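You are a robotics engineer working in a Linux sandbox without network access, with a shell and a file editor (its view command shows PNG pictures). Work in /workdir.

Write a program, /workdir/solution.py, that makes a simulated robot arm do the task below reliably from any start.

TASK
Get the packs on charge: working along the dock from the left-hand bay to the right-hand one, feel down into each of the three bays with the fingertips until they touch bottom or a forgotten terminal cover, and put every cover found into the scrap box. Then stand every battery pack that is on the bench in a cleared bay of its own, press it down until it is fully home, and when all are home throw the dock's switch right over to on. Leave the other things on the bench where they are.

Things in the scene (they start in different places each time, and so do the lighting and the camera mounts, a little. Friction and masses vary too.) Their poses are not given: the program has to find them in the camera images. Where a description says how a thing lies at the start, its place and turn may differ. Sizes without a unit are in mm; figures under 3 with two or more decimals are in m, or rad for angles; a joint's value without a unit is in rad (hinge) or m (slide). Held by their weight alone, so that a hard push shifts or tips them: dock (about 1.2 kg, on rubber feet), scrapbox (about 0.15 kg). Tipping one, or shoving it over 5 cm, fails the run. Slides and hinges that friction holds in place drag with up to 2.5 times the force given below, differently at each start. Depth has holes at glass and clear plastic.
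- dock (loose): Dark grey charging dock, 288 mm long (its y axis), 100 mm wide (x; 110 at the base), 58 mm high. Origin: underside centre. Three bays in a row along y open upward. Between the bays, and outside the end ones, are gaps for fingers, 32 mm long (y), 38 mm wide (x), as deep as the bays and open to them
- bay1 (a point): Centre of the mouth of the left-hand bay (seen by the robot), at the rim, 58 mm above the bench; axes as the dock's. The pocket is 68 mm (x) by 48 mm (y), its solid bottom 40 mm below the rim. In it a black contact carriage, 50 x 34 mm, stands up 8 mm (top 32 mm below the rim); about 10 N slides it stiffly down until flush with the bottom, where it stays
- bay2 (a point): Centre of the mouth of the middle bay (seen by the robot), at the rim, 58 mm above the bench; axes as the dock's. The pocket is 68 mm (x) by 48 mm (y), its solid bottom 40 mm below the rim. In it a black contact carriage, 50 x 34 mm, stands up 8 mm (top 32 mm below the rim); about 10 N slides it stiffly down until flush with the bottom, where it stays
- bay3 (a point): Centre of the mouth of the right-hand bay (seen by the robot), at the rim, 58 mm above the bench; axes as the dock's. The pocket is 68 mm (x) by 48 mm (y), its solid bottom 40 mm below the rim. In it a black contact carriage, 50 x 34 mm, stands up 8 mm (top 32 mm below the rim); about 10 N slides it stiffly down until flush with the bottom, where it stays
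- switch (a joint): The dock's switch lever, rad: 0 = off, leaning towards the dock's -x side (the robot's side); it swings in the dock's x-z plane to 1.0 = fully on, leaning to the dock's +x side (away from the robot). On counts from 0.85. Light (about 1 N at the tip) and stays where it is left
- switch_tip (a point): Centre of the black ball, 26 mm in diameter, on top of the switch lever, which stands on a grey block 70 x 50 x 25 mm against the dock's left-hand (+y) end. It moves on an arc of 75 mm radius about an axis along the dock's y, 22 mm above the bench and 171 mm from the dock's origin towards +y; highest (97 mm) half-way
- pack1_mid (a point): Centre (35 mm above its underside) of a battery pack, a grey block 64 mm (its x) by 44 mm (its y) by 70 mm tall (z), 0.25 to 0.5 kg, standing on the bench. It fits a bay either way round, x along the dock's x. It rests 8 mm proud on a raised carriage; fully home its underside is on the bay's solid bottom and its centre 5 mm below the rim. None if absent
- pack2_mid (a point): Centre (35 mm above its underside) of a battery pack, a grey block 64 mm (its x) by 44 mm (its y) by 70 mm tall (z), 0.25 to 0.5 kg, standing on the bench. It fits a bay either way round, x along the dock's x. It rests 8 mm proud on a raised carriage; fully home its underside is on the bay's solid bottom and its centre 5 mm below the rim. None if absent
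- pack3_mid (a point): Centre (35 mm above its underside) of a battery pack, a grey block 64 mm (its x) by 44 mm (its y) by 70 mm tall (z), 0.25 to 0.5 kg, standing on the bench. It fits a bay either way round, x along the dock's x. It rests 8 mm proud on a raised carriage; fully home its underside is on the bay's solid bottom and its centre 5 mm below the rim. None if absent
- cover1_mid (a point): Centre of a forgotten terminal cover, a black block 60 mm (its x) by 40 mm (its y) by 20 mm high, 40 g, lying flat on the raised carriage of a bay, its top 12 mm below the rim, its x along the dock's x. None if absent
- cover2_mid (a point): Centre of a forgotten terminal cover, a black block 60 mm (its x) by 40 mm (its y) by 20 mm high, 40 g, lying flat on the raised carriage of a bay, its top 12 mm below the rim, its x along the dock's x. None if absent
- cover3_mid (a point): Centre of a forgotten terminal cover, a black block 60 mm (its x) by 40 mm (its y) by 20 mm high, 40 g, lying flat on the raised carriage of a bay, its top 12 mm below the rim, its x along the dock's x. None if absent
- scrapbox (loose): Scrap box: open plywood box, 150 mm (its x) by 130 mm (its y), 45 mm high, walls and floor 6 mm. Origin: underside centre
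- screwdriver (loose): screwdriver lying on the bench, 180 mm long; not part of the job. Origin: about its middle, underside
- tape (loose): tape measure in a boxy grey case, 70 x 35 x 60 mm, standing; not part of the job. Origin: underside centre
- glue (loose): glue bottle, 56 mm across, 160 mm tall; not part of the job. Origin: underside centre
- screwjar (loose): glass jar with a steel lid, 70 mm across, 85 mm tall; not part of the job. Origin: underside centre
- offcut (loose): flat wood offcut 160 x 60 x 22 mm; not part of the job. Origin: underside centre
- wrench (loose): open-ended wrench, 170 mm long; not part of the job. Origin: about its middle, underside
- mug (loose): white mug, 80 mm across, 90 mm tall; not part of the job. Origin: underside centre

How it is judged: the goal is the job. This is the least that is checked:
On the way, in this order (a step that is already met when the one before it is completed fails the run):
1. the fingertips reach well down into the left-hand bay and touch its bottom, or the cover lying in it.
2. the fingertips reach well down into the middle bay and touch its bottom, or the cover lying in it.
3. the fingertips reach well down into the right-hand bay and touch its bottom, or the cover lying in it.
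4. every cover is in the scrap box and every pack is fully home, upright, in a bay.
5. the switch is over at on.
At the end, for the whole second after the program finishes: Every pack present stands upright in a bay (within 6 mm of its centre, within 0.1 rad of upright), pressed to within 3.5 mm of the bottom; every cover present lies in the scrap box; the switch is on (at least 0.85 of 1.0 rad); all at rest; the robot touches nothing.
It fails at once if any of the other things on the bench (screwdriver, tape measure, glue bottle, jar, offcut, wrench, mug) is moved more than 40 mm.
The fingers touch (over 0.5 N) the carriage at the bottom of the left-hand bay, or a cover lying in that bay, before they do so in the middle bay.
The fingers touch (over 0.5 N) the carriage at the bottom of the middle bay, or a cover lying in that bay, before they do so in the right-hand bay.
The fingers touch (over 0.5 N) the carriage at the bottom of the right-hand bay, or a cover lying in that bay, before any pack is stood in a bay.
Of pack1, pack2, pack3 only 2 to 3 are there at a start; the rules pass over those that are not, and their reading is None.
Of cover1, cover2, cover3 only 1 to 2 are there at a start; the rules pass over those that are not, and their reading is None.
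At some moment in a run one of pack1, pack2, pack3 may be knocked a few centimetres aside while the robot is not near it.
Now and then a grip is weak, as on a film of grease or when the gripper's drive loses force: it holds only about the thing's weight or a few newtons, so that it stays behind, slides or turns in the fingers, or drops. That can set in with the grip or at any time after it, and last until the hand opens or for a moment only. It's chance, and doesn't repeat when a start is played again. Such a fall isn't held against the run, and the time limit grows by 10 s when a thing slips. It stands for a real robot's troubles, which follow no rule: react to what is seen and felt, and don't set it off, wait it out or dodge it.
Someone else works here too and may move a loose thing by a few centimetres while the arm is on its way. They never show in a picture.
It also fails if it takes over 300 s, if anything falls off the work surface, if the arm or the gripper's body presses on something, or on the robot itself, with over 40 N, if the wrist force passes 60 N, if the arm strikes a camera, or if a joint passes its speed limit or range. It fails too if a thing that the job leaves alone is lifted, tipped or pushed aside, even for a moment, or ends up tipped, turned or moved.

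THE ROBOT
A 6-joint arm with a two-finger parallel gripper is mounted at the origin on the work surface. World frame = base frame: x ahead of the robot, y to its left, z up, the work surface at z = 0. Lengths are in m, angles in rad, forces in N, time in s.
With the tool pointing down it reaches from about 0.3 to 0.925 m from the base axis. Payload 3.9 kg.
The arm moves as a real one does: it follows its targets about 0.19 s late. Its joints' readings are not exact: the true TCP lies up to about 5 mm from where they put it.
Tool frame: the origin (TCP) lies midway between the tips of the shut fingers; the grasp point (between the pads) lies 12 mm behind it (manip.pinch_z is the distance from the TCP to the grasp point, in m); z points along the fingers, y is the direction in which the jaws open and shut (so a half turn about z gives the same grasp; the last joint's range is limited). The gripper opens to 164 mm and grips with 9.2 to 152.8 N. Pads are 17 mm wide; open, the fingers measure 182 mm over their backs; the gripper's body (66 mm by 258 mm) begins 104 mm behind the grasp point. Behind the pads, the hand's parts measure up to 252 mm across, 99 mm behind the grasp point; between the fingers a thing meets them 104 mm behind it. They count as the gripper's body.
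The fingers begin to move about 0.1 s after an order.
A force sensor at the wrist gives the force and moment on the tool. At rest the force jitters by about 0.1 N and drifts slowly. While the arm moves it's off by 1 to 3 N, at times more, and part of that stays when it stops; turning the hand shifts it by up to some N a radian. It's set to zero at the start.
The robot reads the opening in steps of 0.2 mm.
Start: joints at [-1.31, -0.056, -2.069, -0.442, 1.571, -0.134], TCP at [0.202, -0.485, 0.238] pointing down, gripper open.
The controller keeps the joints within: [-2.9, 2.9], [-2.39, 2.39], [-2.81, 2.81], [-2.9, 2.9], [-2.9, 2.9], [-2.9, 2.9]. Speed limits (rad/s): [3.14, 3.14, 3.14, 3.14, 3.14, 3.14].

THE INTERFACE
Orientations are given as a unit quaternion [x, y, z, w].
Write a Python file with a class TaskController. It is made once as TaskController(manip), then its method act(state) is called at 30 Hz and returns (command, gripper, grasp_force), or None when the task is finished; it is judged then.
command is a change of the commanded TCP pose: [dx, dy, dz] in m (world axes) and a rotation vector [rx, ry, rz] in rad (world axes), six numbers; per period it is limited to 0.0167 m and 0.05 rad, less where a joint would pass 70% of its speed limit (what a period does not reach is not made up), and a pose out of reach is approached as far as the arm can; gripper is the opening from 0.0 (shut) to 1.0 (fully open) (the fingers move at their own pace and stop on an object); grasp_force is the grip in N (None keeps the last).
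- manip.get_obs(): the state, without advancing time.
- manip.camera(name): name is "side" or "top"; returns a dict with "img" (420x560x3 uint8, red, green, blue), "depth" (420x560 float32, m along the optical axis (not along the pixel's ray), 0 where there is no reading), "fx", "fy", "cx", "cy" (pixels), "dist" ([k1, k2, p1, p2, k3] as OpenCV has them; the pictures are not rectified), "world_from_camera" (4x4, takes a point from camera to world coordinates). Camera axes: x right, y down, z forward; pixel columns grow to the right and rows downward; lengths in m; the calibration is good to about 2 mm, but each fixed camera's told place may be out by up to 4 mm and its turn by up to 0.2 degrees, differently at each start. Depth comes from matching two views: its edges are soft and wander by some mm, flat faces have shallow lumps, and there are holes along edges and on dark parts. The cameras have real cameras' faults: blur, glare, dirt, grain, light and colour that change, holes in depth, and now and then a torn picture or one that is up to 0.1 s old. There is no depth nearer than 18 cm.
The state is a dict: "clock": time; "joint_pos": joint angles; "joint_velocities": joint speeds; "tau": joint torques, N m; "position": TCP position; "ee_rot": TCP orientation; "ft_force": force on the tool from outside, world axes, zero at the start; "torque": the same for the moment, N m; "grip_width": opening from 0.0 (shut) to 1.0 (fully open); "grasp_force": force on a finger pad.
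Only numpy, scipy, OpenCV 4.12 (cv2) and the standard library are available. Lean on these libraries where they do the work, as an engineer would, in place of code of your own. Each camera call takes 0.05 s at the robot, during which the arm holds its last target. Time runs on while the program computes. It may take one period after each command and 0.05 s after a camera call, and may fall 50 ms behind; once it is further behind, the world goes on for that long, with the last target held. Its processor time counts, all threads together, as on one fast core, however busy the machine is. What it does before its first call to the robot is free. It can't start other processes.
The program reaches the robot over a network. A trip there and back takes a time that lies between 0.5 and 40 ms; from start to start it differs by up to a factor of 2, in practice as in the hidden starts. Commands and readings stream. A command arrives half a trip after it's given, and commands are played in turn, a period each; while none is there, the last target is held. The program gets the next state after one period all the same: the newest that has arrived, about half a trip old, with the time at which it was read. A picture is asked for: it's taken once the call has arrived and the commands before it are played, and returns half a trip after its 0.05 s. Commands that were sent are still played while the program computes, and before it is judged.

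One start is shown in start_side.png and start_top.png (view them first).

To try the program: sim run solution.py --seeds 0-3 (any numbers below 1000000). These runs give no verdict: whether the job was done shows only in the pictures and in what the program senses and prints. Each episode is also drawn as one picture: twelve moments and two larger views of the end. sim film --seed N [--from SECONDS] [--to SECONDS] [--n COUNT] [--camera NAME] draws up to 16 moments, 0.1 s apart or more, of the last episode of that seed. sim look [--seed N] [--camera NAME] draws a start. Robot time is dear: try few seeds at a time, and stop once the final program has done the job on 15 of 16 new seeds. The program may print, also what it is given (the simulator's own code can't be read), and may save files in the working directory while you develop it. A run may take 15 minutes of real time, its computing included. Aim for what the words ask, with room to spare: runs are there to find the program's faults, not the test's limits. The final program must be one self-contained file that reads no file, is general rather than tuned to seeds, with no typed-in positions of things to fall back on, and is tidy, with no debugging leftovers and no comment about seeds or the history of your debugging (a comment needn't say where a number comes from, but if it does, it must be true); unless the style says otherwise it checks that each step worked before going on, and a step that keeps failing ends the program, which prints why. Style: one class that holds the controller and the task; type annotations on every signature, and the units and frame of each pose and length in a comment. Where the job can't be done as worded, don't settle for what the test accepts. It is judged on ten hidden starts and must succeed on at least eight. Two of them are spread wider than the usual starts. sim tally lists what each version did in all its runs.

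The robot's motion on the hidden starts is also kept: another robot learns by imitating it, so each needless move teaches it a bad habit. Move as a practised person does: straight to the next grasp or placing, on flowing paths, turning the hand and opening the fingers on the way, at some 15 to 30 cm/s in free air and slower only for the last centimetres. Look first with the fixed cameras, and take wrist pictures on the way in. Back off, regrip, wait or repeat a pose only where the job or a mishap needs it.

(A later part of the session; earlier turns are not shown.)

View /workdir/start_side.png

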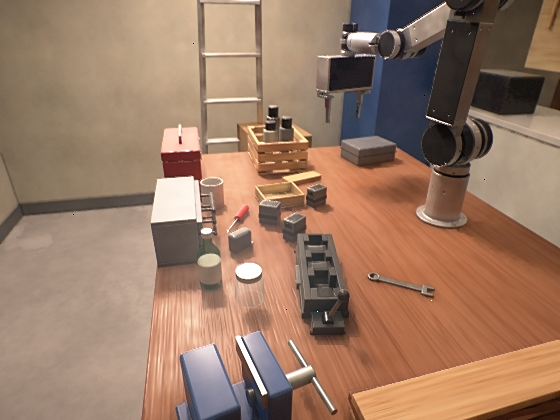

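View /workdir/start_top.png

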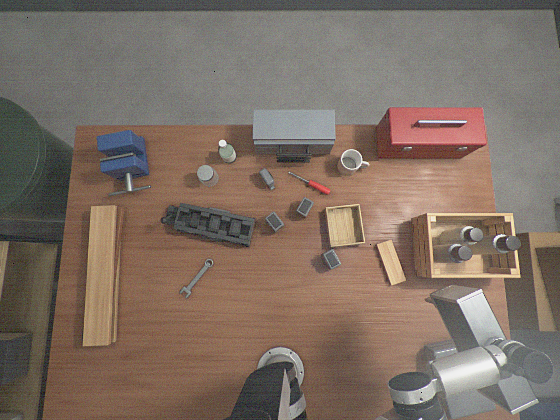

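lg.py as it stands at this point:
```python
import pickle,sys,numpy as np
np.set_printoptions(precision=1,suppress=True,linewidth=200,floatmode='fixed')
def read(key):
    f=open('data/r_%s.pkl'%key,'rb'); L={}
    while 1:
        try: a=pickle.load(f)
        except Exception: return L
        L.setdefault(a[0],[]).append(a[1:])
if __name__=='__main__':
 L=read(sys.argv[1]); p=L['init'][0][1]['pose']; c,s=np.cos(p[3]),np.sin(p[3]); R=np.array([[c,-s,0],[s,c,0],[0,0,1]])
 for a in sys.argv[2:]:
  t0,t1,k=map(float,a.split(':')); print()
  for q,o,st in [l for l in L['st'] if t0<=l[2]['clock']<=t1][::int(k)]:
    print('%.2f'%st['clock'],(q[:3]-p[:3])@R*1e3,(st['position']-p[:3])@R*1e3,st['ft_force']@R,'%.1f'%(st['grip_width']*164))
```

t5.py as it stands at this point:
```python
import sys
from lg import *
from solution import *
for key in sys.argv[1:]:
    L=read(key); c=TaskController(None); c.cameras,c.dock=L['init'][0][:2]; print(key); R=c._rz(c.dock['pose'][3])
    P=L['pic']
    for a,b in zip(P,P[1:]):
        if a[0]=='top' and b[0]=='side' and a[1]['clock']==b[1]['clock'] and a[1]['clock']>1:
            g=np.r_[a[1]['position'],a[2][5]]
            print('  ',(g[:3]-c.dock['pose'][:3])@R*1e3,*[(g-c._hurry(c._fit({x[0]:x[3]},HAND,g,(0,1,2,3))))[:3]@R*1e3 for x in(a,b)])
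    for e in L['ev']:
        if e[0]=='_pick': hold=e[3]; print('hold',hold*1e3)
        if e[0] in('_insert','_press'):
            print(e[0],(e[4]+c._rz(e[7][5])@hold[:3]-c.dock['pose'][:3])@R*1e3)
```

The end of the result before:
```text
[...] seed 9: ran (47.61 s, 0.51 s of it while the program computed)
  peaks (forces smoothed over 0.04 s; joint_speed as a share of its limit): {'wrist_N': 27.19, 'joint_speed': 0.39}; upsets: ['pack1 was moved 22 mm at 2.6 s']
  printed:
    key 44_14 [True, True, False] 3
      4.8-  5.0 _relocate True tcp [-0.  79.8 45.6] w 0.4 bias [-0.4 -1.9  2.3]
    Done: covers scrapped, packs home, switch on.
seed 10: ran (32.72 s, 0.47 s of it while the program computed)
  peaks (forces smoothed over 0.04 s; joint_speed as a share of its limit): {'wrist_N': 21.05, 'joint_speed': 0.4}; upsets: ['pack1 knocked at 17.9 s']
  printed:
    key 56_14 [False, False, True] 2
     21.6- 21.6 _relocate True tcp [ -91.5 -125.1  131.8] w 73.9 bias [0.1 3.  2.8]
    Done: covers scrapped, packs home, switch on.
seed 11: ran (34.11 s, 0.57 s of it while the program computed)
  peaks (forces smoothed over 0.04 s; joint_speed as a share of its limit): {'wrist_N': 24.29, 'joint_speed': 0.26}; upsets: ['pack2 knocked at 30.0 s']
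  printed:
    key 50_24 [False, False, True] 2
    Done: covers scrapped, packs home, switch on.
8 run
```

```bash
cd /workdir; python lg.py 54_24 15.6:18.6:2 23.5:26.2:3; python lg.py 41_15 17.4:21.8:2 26.5:28:2; python lg.py 60_12 25.3:27.1:1; python t5.py 41_15; sim film --seed 6 --from 16 --to 27 --n 12; sim film --seed 8 --from 16.5 --to 27.7 --n 12
```

```text

15.60 [  4.3 -82.7  54.0] [  4.1 -82.7  47.7] [-0.4  0.0 -0.3] 0.4
15.67 [  4.3 -82.7  54.2] [  4.1 -82.7  48.7] [-0.6  0.3 -0.4] 2.9
15.73 [  4.3 -82.7  54.2] [  4.1 -82.7  50.5] [-0.5  0.4  0.2] 10.7
15.80 [  4.3 -82.7  54.2] [  4.3 -82.6  52.3] [-0.4 -0.4  0.5] 20.2
15.87 [  4.3 -82.7  54.2] [  4.3 -82.6  53.4] [-0.2 -0.4 -0.0] 30.0
15.93 [  4.3 -82.7  54.2] [  4.3 -82.6  53.9] [-0.7 -0.2  0.0] 39.9
16.00 [  4.3 -82.7  54.2] [  4.2 -82.7  54.2] [-0.4 -0.2 -0.0] 49.9
16.07 [  4.3 -82.7  52.1] [  4.2 -82.7  54.3] [-0.6 -0.1 -0.1] 58.4
16.13 [  4.3 -82.7  48.1] [  4.2 -82.7  54.3] [-0.6 -0.1  0.1] 61.1
16.20 [  4.3 -82.7  44.1] [  4.3 -82.6  54.2] [-0.9 -0.7  0.5] 61.8
16.27 [  4.3 -82.7  40.1] [  5.2 -82.4  53.2] [ 0.1 -0.4  0.7] 62.0
16.33 [  4.3 -82.7  36.1] [  5.5 -82.4  50.6] [-0.5 -0.2  0.0] 62.0
16.40 [  4.3 -82.7  33.4] [  5.2 -82.5  46.9] [-0.1 -0.4  0.4] 62.0
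16.47 [  4.3 -82.7  33.2] [  4.9 -82.6  42.8] [-0.1  0.3 -0.1] 62.0
16.53 [  4.3 -82.7  33.2] [  4.6 -82.7  39.0] [-0.8 -0.5 -0.0] 62.0
16.60 [  4.3 -82.7  33.2] [  4.4 -82.8  36.3] [-0.2 -0.4 -0.8] 62.0
16.67 [  4.3 -82.7  33.2] [  4.3 -82.9  34.8] [-0.0 -0.3 -0.2] 62.0
16.73 [  4.3 -82.7  33.2] [  4.4 -82.9  34.2] [-0.2 -0.3 -0.2] 62.0
16.80 [  4.3 -82.7  33.2] [  4.4 -82.8  33.9] [-0.5 -0.3  0.1] 61.8
16.87 [  4.3 -82.7  33.2] [  4.4 -82.8  33.7] [-0.5 -0.3  0.3] 56.0
16.93 [  4.3 -82.7  33.2] [  4.4 -82.8  33.7] [-0.5 -0.3  0.2] 47.0
17.00 [  4.3 -82.7  33.2] [  4.4 -82.9  33.6] [-0.7 -0.7  0.7] 39.4
17.07 [  4.3 -82.7  33.9] [  4.4 -82.9  33.6] [-1.0 -0.6  1.3] 39.4
17.13 [  4.3 -82.7  37.8] [  4.4 -82.9  33.6] [-1.2 -0.6  1.7] 39.4
17.20 [  4.3 -82.7  45.8] [  4.4 -82.9  33.6] [-0.8 -0.2  1.1] 39.6
17.27 [  4.3 -82.7  57.9] [  3.8 -83.0  34.2] [-0.6  0.3 -1.3] 39.9
17.33 [  4.3 -82.7  72.1] [  2.8 -83.2  37.0] [-1.8  0.5 -3.1] 39.9
17.40 [  4.2 -83.8  82.9] [  2.8 -83.2  43.8] [-1.0  1.6 -2.3] 39.9
17.47 [  3.0 -83.2  48.4] [  3.2 -83.1  53.7] [-0.0 -0.1 -1.7] 25.3
17.53 [  3.0 -83.2  48.4] [  4.1 -83.1  64.3] [0.2 0.0 4.9] 7.6
17.60 [  3.0 -83.2  48.4] [  4.7 -83.1  67.9] [-1.2 -0.4  1.3] 6.9
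17.67 [  3.0 -83.2  48.4] [  4.5 -83.4  67.9] [-0.7  0.1  0.0] 14.8
17.73 [  3.0 -83.2  48.4] [  4.2 -83.5  67.6] [-0.5 -0.1 -0.1] 24.2
17.80 [  3.0 -83.2  48.4] [  3.9 -83.6  67.1] [-0.5 -0.1 -0.2] 34.0
17.87 [  3.0 -83.2  48.4] [  3.8 -83.7  66.9] [-0.4 -0.1 -0.2] 43.0
17.93 [  3.0 -83.2  48.4] [  3.8 -83.7  66.8] [-0.5 -0.2 -0.1] 46.1
18.00 [  3.0 -83.2  48.4] [  3.8 -83.7  66.7] [-0.6 -0.1 -0.1] 46.8
18.07 [  3.0 -83.2  48.4] [  3.7 -83.7  66.6] [-0.6 -0.0 -0.0] 47.0
18.13 [  3.0 -83.2  48.4] [  3.7 -83.7  66.6] [-0.5 -0.0 -0.1] 47.2
18.20 [  3.0 -83.2  48.4] [  3.7 -83.7  66.6] [-0.6 -0.0 -0.1] 47.2
18.27 [  3.0 -83.2  48.4] [  3.7 -83.7  66.6] [-0.6 -0.1 -0.1] 47.2
18.33 [  3.0 -83.2  48.4] [  3.7 -83.7  66.5] [-0.6 -0.1 -0.1] 47.2
18.40 [  3.0 -83.2  48.4] [  3.7 -83.7  66.5] [-0.6 -0.0  0.0] 47.2
18.47 [  3.0 -83.2  49.7] [  3.7 -83.7  66.5] [-0.6  0.1 -0.0] 47.2
18.53 [  3.0 -83.2  53.1] [  3.7 -83.7  66.5] [-0.6  0.0 -0.0] 47.2
18.60 [  3.0 -83.2  61.1] [  3.7 -83.7  66.6] [-0.1  0.1 -0.5] 47.2

23.50 [  9.0 -86.9  53.6] [ 10.1 -90.0  98.1] [-1.0  1.2 -0.2] 47.9
23.60 [  9.0 -86.9  51.1] [  9.9 -88.1  86.0] [0.0 0.0 0.6] 47.9
23.70 [  9.0 -86.9  49.1] [  9.5 -87.5  76.9] [-1.1 -0.1 -0.5] 47.9
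23.80 [  9.0 -86.9  47.1] [  9.6 -87.3  71.9] [-0.7  0.3  0.2] 47.9
23.90 [  9.0 -86.9  45.1] [  9.8 -87.3  68.8] [-0.8 -0.2 -0.2] 47.9
24.00 [  9.0 -86.9  43.1] [  9.8 -87.3  66.4] [-0.2  0.3 -0.3] 47.9
24.10 [  9.0 -86.9  41.1] [  9.8 -87.3  64.2] [-0.0 -0.1 -0.1] 47.9
24.20 [  9.0 -86.9  39.1] [  9.8 -87.3  62.1] [-0.7 -0.2  0.2] 47.9
24.30 [  9.0 -86.9  37.1] [  9.7 -87.3  60.0] [-0.2 -0.2  0.3] 47.9
24.40 [  9.0 -86.9  35.1] [  9.7 -87.3  58.0] [-0.4 -0.1  0.5] 47.9
24.50 [  9.0 -86.9  33.3] [  9.7 -87.3  55.9] [-0.6 -0.2  0.0] 47.9
24.60 [  9.0 -86.9  33.0] [  9.7 -87.3  53.9] [-0.5  0.2  0.2] 47.9
24.70 [  9.0 -86.9  33.0] [  9.6 -87.3  52.2] [-0.8 -0.3 -0.2] 47.9
24.80 [  9.0 -86.9  33.0] [  9.6 -87.3  51.5] [-1.0 -0.2  0.1] 47.9
24.90 [  9.0 -86.9  33.0] [  9.7 -87.3  51.2] [-0.5 -0.1  0.2] 47.9
25.00 [  9.0 -86.9  33.0] [  9.7 -87.4  51.2] [-0.6 -0.2  0.2] 47.9
25.10 [  9.0 -86.9  33.0] [  9.7 -87.4  51.1] [-0.5 -0.0  0.3] 47.9
25.20 [  9.0 -86.9  33.0] [  9.7 -87.4  51.1] [-0.5  0.1  0.4] 47.9
25.30 [  9.0 -86.9  33.0] [  9.7 -87.4  51.1] [-0.6 -0.1  0.4] 47.9
25.40 [  9.0 -86.9  33.0] [  9.7 -87.4  51.1] [-0.6 -0.0  0.3] 47.9
25.50 [  9.0 -86.9  33.0] [  9.7 -87.4  51.1] [-0.7 -0.1  0.4] 47.9
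25.60 [  9.0 -86.9  33.0] [  9.7 -87.4  51.1] [-0.6 -0.0  0.4] 47.9
25.70 [  9.0 -86.9  33.0] [  9.7 -87.4  51.1] [-0.7  0.1  0.4] 47.7
25.80 [  9.0 -86.9  33.0] [  9.7 -87.4  51.1] [-0.7  0.0  0.4] 37.6
25.90 [  9.0 -86.9  33.0] [  9.7 -87.4  51.1] [-0.7  0.0  0.3] 23.3
26.00 [  9.7 -87.4  60.4] [  9.7 -87.4  51.1] [-0.6 -0.0  0.3] 8.5
26.10 [  9.7 -87.4  88.4] [  8.4 -87.7  53.1] [-1.8 -1.0 -4.6] 1.6
26.20 [  9.7 -87.4 116.4] [  8.3 -87.7  69.8] [-0.2  0.3 -0.9] 11.6

17.42 [  0.6   1.3 110.1] [  0.9  -3.5 124.4] [ 2.1  1.3 -4.0] 43.9
17.48 [  0.6   1.3 109.2] [  0.5  -1.5 118.7] [ 0.5 -0.2 -6.1] 43.9
17.55 [  0.6   1.3 107.9] [  0.4  -0.4 114.9] [ 0.2  0.3 -5.2] 43.7
17.62 [  0.6   1.3 106.6] [  0.5   0.2 112.5] [ 0.5  0.6 -4.8] 43.7
17.68 [  0.6   1.3 105.2] [  0.7   0.5 110.8] [ 0.5  0.5 -4.3] 43.7
17.75 [  0.6   1.3 103.9] [  0.8   0.7 109.3] [ 0.5  0.7 -4.7] 43.7
17.82 [  0.6   1.3 103.8] [  1.0   0.8 108.2] [-13.1  -1.5  18.0] 43.7
17.88 [  0.6   1.2 107.7] [  2.2   1.0 107.9] [-20.4  -2.4  34.0] 43.7
17.95 [  0.4   0.7 112.5] [  3.1   1.0 107.9] [-20.3  -3.5  37.8] 43.7
18.02 [  0.1   0.0 114.2] [  3.0   1.0 108.1] [-15.3  -1.5  24.1] 43.7
18.08 [ -0.2  -0.6 115.3] [  1.2   1.0 108.5] [ 1.5  1.0 -5.0] 43.7
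18.15 [ -0.4  -1.3 116.4] [  0.1   0.8 110.1] [ 0.9  0.7 -4.7] 43.7
18.22 [ -0.7  -2.0 117.5] [  0.0   0.3 112.1] [ 1.2 -0.4 -4.1] 43.7
18.28 [ -0.9  -2.7 118.5] [ -0.2  -0.4 113.7] [ 1.4  0.5 -4.1] 43.7
18.35 [ -1.1  -2.9 119.0] [ -0.5  -1.1 114.9] [ 0.1  0.4 -3.7] 43.7
18.42 [ -1.1  -3.0 118.6] [ -0.8  -1.8 116.0] [ 0.5 -0.8 -3.7] 43.7
18.48 [ -1.1  -3.0 117.3] [ -1.1  -2.5 116.9] [-0.2 -1.3 -4.3] 43.7
18.55 [ -1.1  -3.0 116.0] [ -1.3  -2.9 117.6] [ 0.4 -0.8 -4.2] 43.7
18.62 [ -1.1  -3.0 114.6] [ -1.1  -3.1 118.0] [ 0.9 -0.3 -3.8] 43.7
18.68 [ -1.1  -3.0 113.3] [ -1.0  -3.1 117.6] [ 0.9  0.1 -4.4] 43.7
18.75 [ -1.1  -3.0 112.0] [ -1.0  -3.2 116.7] [ 0.7 -0.1 -4.3] 43.7
18.82 [ -1.1  -3.0 111.6] [ -1.0  -3.1 115.5] [ 0.9  0.2 -4.5] 43.7
18.88 [ -1.1  -3.0 111.6] [ -1.0  -3.1 114.3] [ 1.0  0.2 -4.6] 43.7
18.95 [ -1.1  -3.0 111.6] [ -1.1  -3.1 113.2] [ 0.4  0.4 -4.8] 43.7
19.02 [ -1.3  -3.0 111.6] [ -1.1  -3.2 112.5] [ 0.5 -0.1 -4.3] 43.7
19.08 [ -1.9  -3.0 111.6] [ -1.1  -3.2 112.2] [ 0.7  0.2 -4.4] 43.7
19.15 [ -2.7  -3.0 111.6] [ -1.1  -3.2 112.1] [ 0.7  0.1 -4.5] 43.7
19.22 [ -3.5  -3.0 111.6] [ -1.3  -3.2 111.9] [ 0.7  0.3 -4.2] 43.7
19.28 [ -4.3  -3.0 111.6] [ -1.9  -3.2 111.6] [ 0.7  0.3 -4.6] 43.7
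19.35 [ -5.1  -3.0 111.6] [ -2.6  -3.2 111.4] [ 0.9 -0.0 -4.3] 43.7
19.42 [ -5.9  -3.0 111.6] [ -3.3  -3.2 111.5] [ 0.7  0.3 -4.0] 43.7
19.48 [ -6.7  -3.0 111.6] [ -4.0  -3.2 111.6] [ 0.6  0.4 -4.0] 43.7
19.55 [ -7.5  -3.0 111.6] [ -4.7  -3.2 111.7] [ 1.1  0.0 -4.7] 43.7
19.62 [ -8.3  -3.0 111.6] [ -5.5  -3.1 111.8] [ 0.3  0.9 -4.3] 43.7
19.68 [ -9.1  -3.0 111.6] [ -6.2  -3.2 111.8] [ 0.5  0.7 -3.9] 43.7
19.75 [ -9.9  -3.0 111.6] [ -7.0  -3.2 111.9] [ 0.4  0.3 -4.3] 43.7
19.82 [-10.7  -3.0 111.6] [ -7.8  -3.2 112.0] [ 0.6  0.1 -4.3] 43.7
19.88 [-11.5  -3.0 111.6] [ -8.5  -3.2 112.0] [ 0.6  0.3 -4.3] 43.7
19.95 [-12.3  -3.0 111.6] [ -9.3  -3.2 112.0] [ 0.5  0.3 -4.3] 43.7
20.02 [-13.1  -3.0 111.6] [-10.0  -3.2 112.1] [ 0.9  0.2 -4.6] 43.7
20.08 [-13.9  -3.0 111.6] [-10.8  -3.2 112.1] [ 0.7  0.6 -4.1] 43.7
20.15 [-14.7  -3.0 111.6] [-11.7  -3.2 112.0] [ 0.5  0.2 -4.5] 43.7
20.22 [-15.5  -3.0 111.6] [-12.5  -3.2 112.0] [ 2.3  0.3 -4.9] 43.7
20.28 [-14.4  -3.2 111.6] [-13.0  -3.2 112.3] [ 4.7  0.2 -5.5] 43.7
20.35 [-13.4  -3.8 111.6] [-13.6  -3.2 112.4] [ 5.0 -0.1 -6.2] 43.7
20.42 [-12.6  -4.7 111.6] [-13.9  -3.2 112.3] [ 4.7  0.3 -5.8] 43.7
20.48 [-12.1  -5.6 111.6] [-14.0  -3.3 112.3] [ 5.1  1.0 -5.4] 43.7
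20.55 [-11.7  -6.6 111.6] [-13.9  -3.5 112.2] [ 4.5  2.2 -4.3] 43.7
20.62 [-11.4  -5.3 111.6] [-13.5  -4.0 112.0] [ 3.6  1.7 -3.6] 43.7
20.68 [-11.0  -3.5 111.4] [-13.1  -4.9 111.7] [ 2.1  1.3 -3.9] 43.7
20.75 [-10.4  -1.7 111.0] [-12.8  -5.5 111.5] [ 0.5  0.7 -4.4] 43.7
20.82 [ -9.7  -0.3 110.5] [-12.3  -5.5 111.2] [ 0.4 -0.8 -4.7] 43.7
20.88 [ -9.0   0.8 109.8] [-11.7  -4.5 111.1] [ 0.3 -0.1 -4.2] 43.7
20.95 [ -8.3   1.7 109.1] [-10.9  -3.1 110.9] [ 0.5 -0.3 -4.5] 43.7
21.02 [ -7.6   2.7 108.3] [-10.2  -1.8 110.5] [ 0.2  0.0 -4.1] 43.7
21.08 [ -6.9   3.7 107.6] [ -9.5  -0.5 109.9] [ 0.2  0.6 -4.3] 43.7
21.15 [ -6.2   4.7 106.9] [ -8.8   0.7 109.3] [ 0.5 -0.3 -4.3] 43.7
21.22 [ -5.5   5.6 106.2] [ -8.1   1.8 108.6] [ 1.2 -0.8 -4.3] 43.7
21.28 [ -4.8   6.6 105.4] [ -7.4   2.8 107.9] [ 1.0 -0.4 -3.7] 43.7
21.35 [ -4.2   7.5 104.8] [ -6.3   3.8 107.5] [-2.0 -0.6  3.0] 43.7
21.42 [ -5.7   4.3 107.3] [ -5.1   4.8 107.2] [-5.3 -2.9 11.9] 43.7
21.48 [ -5.7   4.3 107.3] [ -4.0   5.6 107.3] [-16.2  -3.8  27.4] 43.7
21.55 [ -5.7   4.3 107.3] [ -4.3   5.5 107.2] [1.0 0.1 0.2] 46.1
21.62 [ -4.7   5.1 107.8] [ -5.1   4.8 106.9] [ 0.5 -0.7 -1.6] 52.6
21.68 [ -4.7   5.1 111.6] [ -5.3   4.5 107.0] [ 0.4 -0.6 -0.6] 54.9
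21.75 [ -4.7   5.1 119.6] [ -5.2   4.6 107.2] [ 0.6 -0.6 -1.4] 58.0

26.52 [ 118.7 -140.1  193.0] [ 134.2 -158.8  156.7] [ 1.9  0.3 -2.5] 43.7
26.59 [ 107.1 -126.3  196.9] [ 132.2 -156.6  168.8] [ 2.1 -1.0 -4.5] 43.7
26.66 [  95.3 -112.2  198.9] [ 127.6 -151.2  178.7] [ 0.1 -0.7 -5.5] 43.7
26.73 [ 83.4 -98.0 199.7] [ 121.1 -142.5  187.2] [ 2.8 -0.9 -1.6] 43.7
26.79 [ 71.5 -83.8 199.8] [ 112.0 -131.2  193.0] [ 1.0  0.9 -3.6] 43.7
26.86 [ 59.6 -69.5 199.8] [ 101.3 -118.3  196.4] [ 1.5  0.5 -4.1] 43.7
26.93 [ 47.8 -55.3 199.5] [  90.0 -104.8  198.3] [ 0.2  1.0 -3.5] 43.7
26.99 [ 35.9 -41.2 198.4] [ 78.4 -90.8 199.3] [ 0.9  1.1 -3.9] 43.7
27.06 [ 24.1 -27.1 195.9] [ 66.6 -76.7 199.7] [ 1.1 -1.1 -4.9] 43.7
27.12 [ 13.0 -13.8 191.3] [ 54.8 -62.6 199.6] [ 2.5  0.0 -3.1] 43.7
27.27 [  4.9  -4.2 184.3] [ 29.9 -33.7 196.0] [-1.4  3.7 -5.6] 43.9
27.34 [  1.0   0.6 175.4] [ 23.0 -25.6 194.4] [ 2.0  0.4 -4.0] 43.9
27.41 [  0.4   1.3 166.5] [ 16.3 -17.2 191.2] [ 1.8  0.5 -2.8] 43.9
27.48 [  0.4   1.3 158.5] [ 10.0  -9.8 185.7] [-0.2  2.7 -3.8] 43.9
27.54 [  0.4   1.3 150.5] [  5.6  -4.7 178.8] [-0.1  2.2 -4.0] 43.9
27.61 [  0.4   1.3 142.5] [  3.1  -1.8 171.1] [-0.0  1.3 -4.1] 43.9
27.68 [  0.4   1.3 134.5] [  1.7  -0.3 163.2] [ 0.5  1.4 -3.6] 43.9
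27.74 [  0.4   1.3 136.5] [  4.4   0.6 158.5] [-10.9   0.7  45.5] 43.9

25.31 [  2.3 -79.2 105.7] [  2.7 -79.3 111.2] [ 0.3  0.0 -3.7] 43.4
25.34 [  2.3 -79.2 105.0] [  2.7 -79.3 110.5] [ 0.6 -0.1 -4.2] 43.4
25.38 [  2.3 -79.2 104.4] [  2.7 -79.3 109.8] [ 0.5  0.0 -3.5] 43.4
25.41 [  2.3 -79.2 103.7] [  2.7 -79.3 109.1] [ 0.2  0.3 -3.7] 43.4
25.44 [  2.3 -79.2 103.0] [  2.6 -79.3 108.3] [ 0.3  0.2 -4.0] 43.4
25.48 [  2.3 -79.2 102.4] [  2.6 -79.3 107.6] [ 0.0 -0.1 -4.1] 43.4
25.51 [  2.3 -79.2 101.7] [  2.6 -79.3 106.9] [ 0.2 -0.5 -3.7] 43.4
25.54 [  2.3 -79.2 101.0] [  2.5 -79.3 106.2] [ 0.7 -0.5 -3.9] 43.4
25.57 [  2.3 -79.2 100.8] [  2.5 -79.3 105.5] [ 0.8 -0.3 -3.9] 43.4
25.61 [  2.3 -79.2  99.3] [  2.5 -79.3 104.8] [ 0.6  0.1 -3.8] 43.4
25.64 [  2.3 -79.2  97.8] [  2.5 -79.3 104.2] [ 0.6  0.1 -4.1] 43.4
25.68 [  2.3 -79.2  96.3] [  2.5 -79.3 103.5] [ 0.7 -0.0 -4.0] 43.4
25.71 [  2.3 -79.2  94.8] [  2.5 -79.3 102.8] [ 0.6  0.2 -3.6] 43.4
25.74 [  2.3 -79.2  93.3] [  2.5 -79.3 102.1] [-0.2 -0.1 -3.3] 43.4
25.77 [  2.3 -79.2  91.8] [  2.5 -79.3 101.2] [ 0.2 -0.4 -2.9] 43.4
25.81 [  2.3 -79.2  90.3] [  2.5 -79.3 100.2] [ 0.4 -0.0 -3.2] 43.4
25.84 [  2.3 -79.2  88.8] [  2.5 -79.3  99.0] [ 0.4 -0.5 -3.8] 43.4
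25.88 [  2.3 -79.2  87.3] [  2.5 -79.3  97.7] [ 0.4 -0.3 -3.2] 43.4
25.91 [  2.3 -79.2  85.8] [  2.5 -79.3  96.3] [ 0.8  0.0 -3.3] 43.4
25.94 [  2.3 -79.2  84.3] [  2.4 -79.3  94.9] [ 0.7 -0.4 -3.6] 43.4
25.98 [  2.3 -79.2  82.8] [  2.4 -79.3  93.5] [ 0.1 -0.4 -3.4] 43.4
26.01 [  2.3 -79.2  81.3] [  2.4 -79.3  92.0] [ 0.2  0.1 -2.9] 43.4
26.04 [  2.3 -79.2  79.8] [  2.4 -79.3  90.5] [ 1.1  0.0 -3.2] 43.4
26.07 [  2.3 -79.2  78.3] [  2.4 -79.3  89.1] [ 0.4  0.1 -3.9] 43.4
26.11 [  2.3 -79.2  76.8] [  2.4 -79.3  87.6] [ 0.4 -0.2 -2.6] 43.4
26.14 [  2.3 -79.2  75.3] [  2.4 -79.3  86.1] [ 0.5  0.7 -3.3] 43.4
26.18 [  2.3 -79.2  73.8] [  2.4 -79.3  84.6] [ 0.7  0.1 -3.3] 43.4
26.21 [  2.3 -79.2  73.3] [  2.4 -79.3  83.1] [-0.1 -0.3 -3.9] 43.4
26.24 [  2.3 -79.2  72.8] [  2.4 -79.3  81.6] [ 0.2  0.2 -3.6] 43.4
26.27 [  2.3 -79.2  72.3] [  2.4 -79.3  80.1] [ 0.5  0.2 -4.2] 43.4
26.31 [  2.2 -79.2  74.6] [  2.6 -79.3  79.0] [-4.5 -0.9  6.1] 43.4
26.34 [  2.1 -79.2  74.2] [  2.8 -79.3  77.9] [-6.0 -0.8  6.1] 43.4
26.38 [  1.9 -79.2  73.9] [  2.8 -79.3  76.8] [-6.0 -0.6  5.7] 43.4
26.41 [  1.8 -79.3  73.5] [  2.7 -79.3  75.9] [-4.8 -0.6  4.7] 43.4
26.44 [  1.7 -79.3  73.1] [  2.7 -79.3  75.5] [-4.5 -0.5  5.5] 43.4
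26.48 [  1.6 -79.3  72.7] [  2.7 -79.3  75.3] [-4.6 -0.4  5.8] 43.4
26.51 [  1.5 -79.3  72.3] [  2.7 -79.3  75.2] [-4.7 -0.4  6.1] 43.4
26.54 [  1.4 -79.3  72.0] [  2.7 -79.3  75.0] [-4.5 -0.5  6.0] 43.4
26.57 [  1.3 -79.3  71.6] [  2.6 -79.3  74.8] [-4.0 -0.5  6.1] 43.4
26.61 [  1.2 -79.4  71.3] [  2.6 -79.3  74.6] [-5.8 -0.4  9.2] 43.4
26.64 [  0.9 -79.4  71.1] [  2.7 -79.3  74.5] [-8.9 -1.5 14.8] 43.4
26.68 [  0.6 -79.5  70.9] [  2.8 -79.3  74.5] [-11.3  -1.7  19.0] 43.4
26.71 [  0.2 -79.5  70.7] [  2.9 -79.3  74.5] [-14.1  -2.3  23.8] 43.4
26.74 [  2.9 -79.2  75.5] [  2.9 -79.2  74.5] [-16.4  -2.6  27.5] 43.4
26.77 [  2.9 -79.2  75.5] [  3.0 -79.2  74.4] [-18.0  -3.0  30.4] 43.4
26.81 [  2.9 -79.2  75.5] [  3.0 -79.2  74.4] [-18.8  -3.1  32.0] 43.4
26.84 [  2.9 -79.2  75.5] [  3.0 -79.2  74.4] [-18.7  -2.9  31.7] 43.4
26.88 [  2.9 -79.2  75.5] [  2.8 -79.3  74.4] [-15.7  -1.7  26.5] 43.4
26.91 [  2.9 -79.2  75.5] [  2.6 -79.3  74.4] [-11.0   0.5  18.8] 43.7
26.94 [  2.9 -79.2  75.5] [  2.4 -79.3  74.2] [ 0.1  0.1 -0.5] 45.9
26.98 [  2.9 -79.2  76.4] [  2.1 -79.4  74.0] [ 0.2 -0.3 -0.4] 49.5
27.01 [  2.9 -79.2  77.6] [  2.0 -79.4  73.9] [ 0.2 -0.3 -0.4] 52.6
27.04 [  2.9 -79.2  80.1] [  2.0 -79.4  74.1] [ 0.3 -0.2 -0.1] 54.2
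27.07 [  2.9 -79.2  83.6] [  2.1 -79.4  74.3] [ 0.3  0.2 -0.1] 54.9
41_15
   [-1.1 78.4 27.6] [ 1.4  4.2 -0.8] [-0.4  0.5 -0.6]
   [ 1.0  2.3 27.3] [ 0.9  3.0 -0.5] [-0.3  0.1 -0.8]
   [  1.2 -78.4  47.2] [ 1.0  0.5 -0.5] [ 0.1  0.5 -0.8]
   [  11.2 -349.7   51.2] [ 0.9 -0.3 -0.6] [0.1 0.9 0.2]
   [  -2.5 -228.6  170.4] [0.7 4.5 3.8] [0.3 5.2 5.2]
   [ 134.8 -159.5   51.2] [ 1.8  1.8 -0.6] [-0.4  0.2 -0.9]
hold [ -0.3   0.0 -47.5   0.0]
_insert [-6.0  4.3 59.9]
hold [ -0.1   0.0 -47.5   0.0]
picture: /workdir/pics/part_0_6.png
picture: /workdir/pics/part_1_8.png
```

View /workdir/pics/part_1_8.png

```bash
cd /workdir; cat > t8.py <<'E'
import sys
from lg import *
L=read(sys.argv[1]); t0,t1=map(float,sys.argv[2:4]); p=None
for q,o,st in L['st']:
    if t0<st['clock']<t1: print('%.2f'%st['clock'],q*1e3,st['position']*1e3,np.round(st['joint_pos'],2).tolist())
E
python t8.py 60_12 26.2 26.6
```

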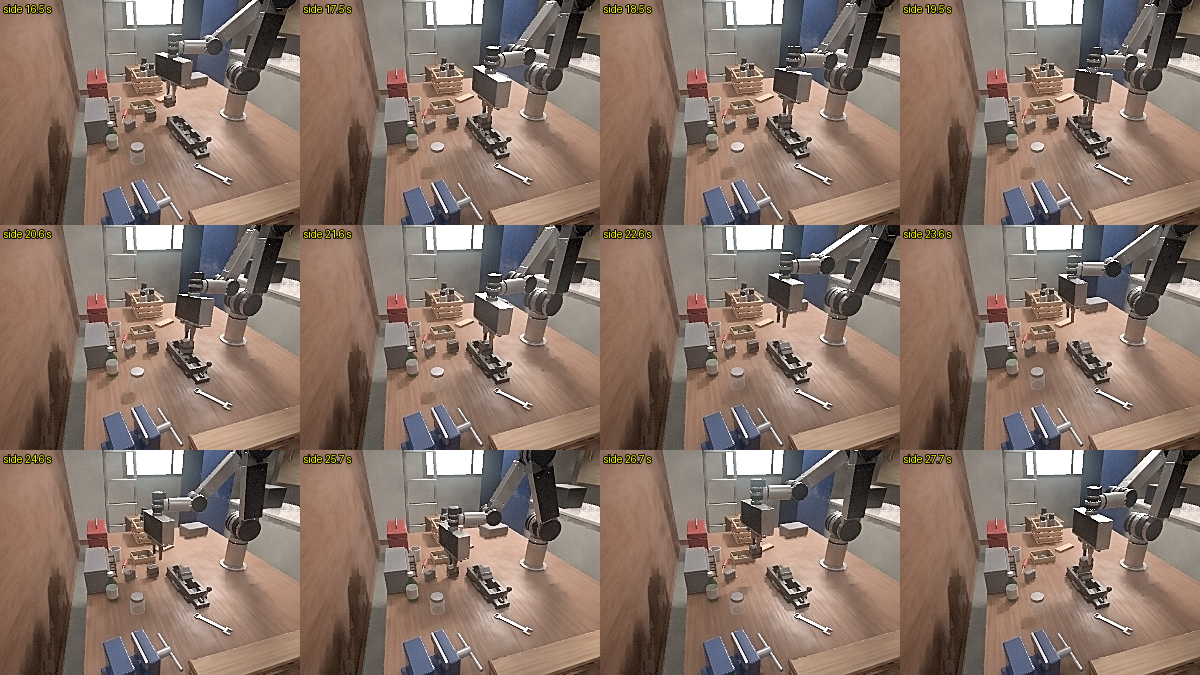

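```text
26.21 [ 595.9   50.9   73.3    0.0    0.0 -186.8] [596.0  50.8  83.1] [-0.03, 0.37, -2.11, -0.91, 1.57, 0.15]
26.24 [ 595.9   50.9   72.8    0.0    0.0 -186.8] [596.0  50.8  81.6] [-0.03, 0.37, -2.11, -0.91, 1.57, 0.15]
26.27 [ 595.9   50.9   72.3    0.0    0.0 -186.8] [596.0  50.8  80.1] [-0.03, 0.37, -2.11, -0.91, 1.57, 0.15]
26.31 [ 595.8   50.9   74.6    0.0    0.0 -186.8] [596.2  50.8  79.0] [-0.03, 0.38, -2.11, -0.92, 1.57, 0.15]
26.34 [ 595.7   50.9   74.2    0.0    0.0 -186.8] [596.4  50.7  77.9] [-0.03, 0.38, -2.11, -0.92, 1.57, 0.15]
26.38 [ 595.5   50.9   73.9    0.0    0.0 -186.8] [596.4  50.7  76.8] [-0.03, 0.38, -2.11, -0.93, 1.57, 0.15]
26.41 [ 595.4   50.9   73.5    0.0    0.0 -186.8] [596.3  50.7  75.9] [-0.03, 0.38, -2.12, -0.93, 1.57, 0.15]
26.44 [ 595.3   50.9   73.1    0.0    0.0 -186.8] [596.2  50.8  75.5] [-0.03, 0.38, -2.12, -0.93, 1.57, 0.15]
26.48 [ 595.2   50.9   72.7    0.0    0.0 -186.8] [596.3  50.7  75.3] [-0.03, 0.39, -2.12, -0.93, 1.57, 0.15]
26.51 [ 595.1   50.9   72.3    0.0    0.0 -186.8] [596.3  50.7  75.2] [-0.03, 0.39, -2.12, -0.93, 1.57, 0.15]
26.54 [ 595.0   50.9   72.0    0.0    0.0 -186.8] [596.2  50.8  75.0] [-0.03, 0.39, -2.12, -0.93, 1.57, 0.15]
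26.57 [ 594.9   50.9   71.6    0.0    0.0 -186.8] [596.2  50.8  74.8] [-0.03, 0.39, -2.12, -0.93, 1.57, 0.15]
```

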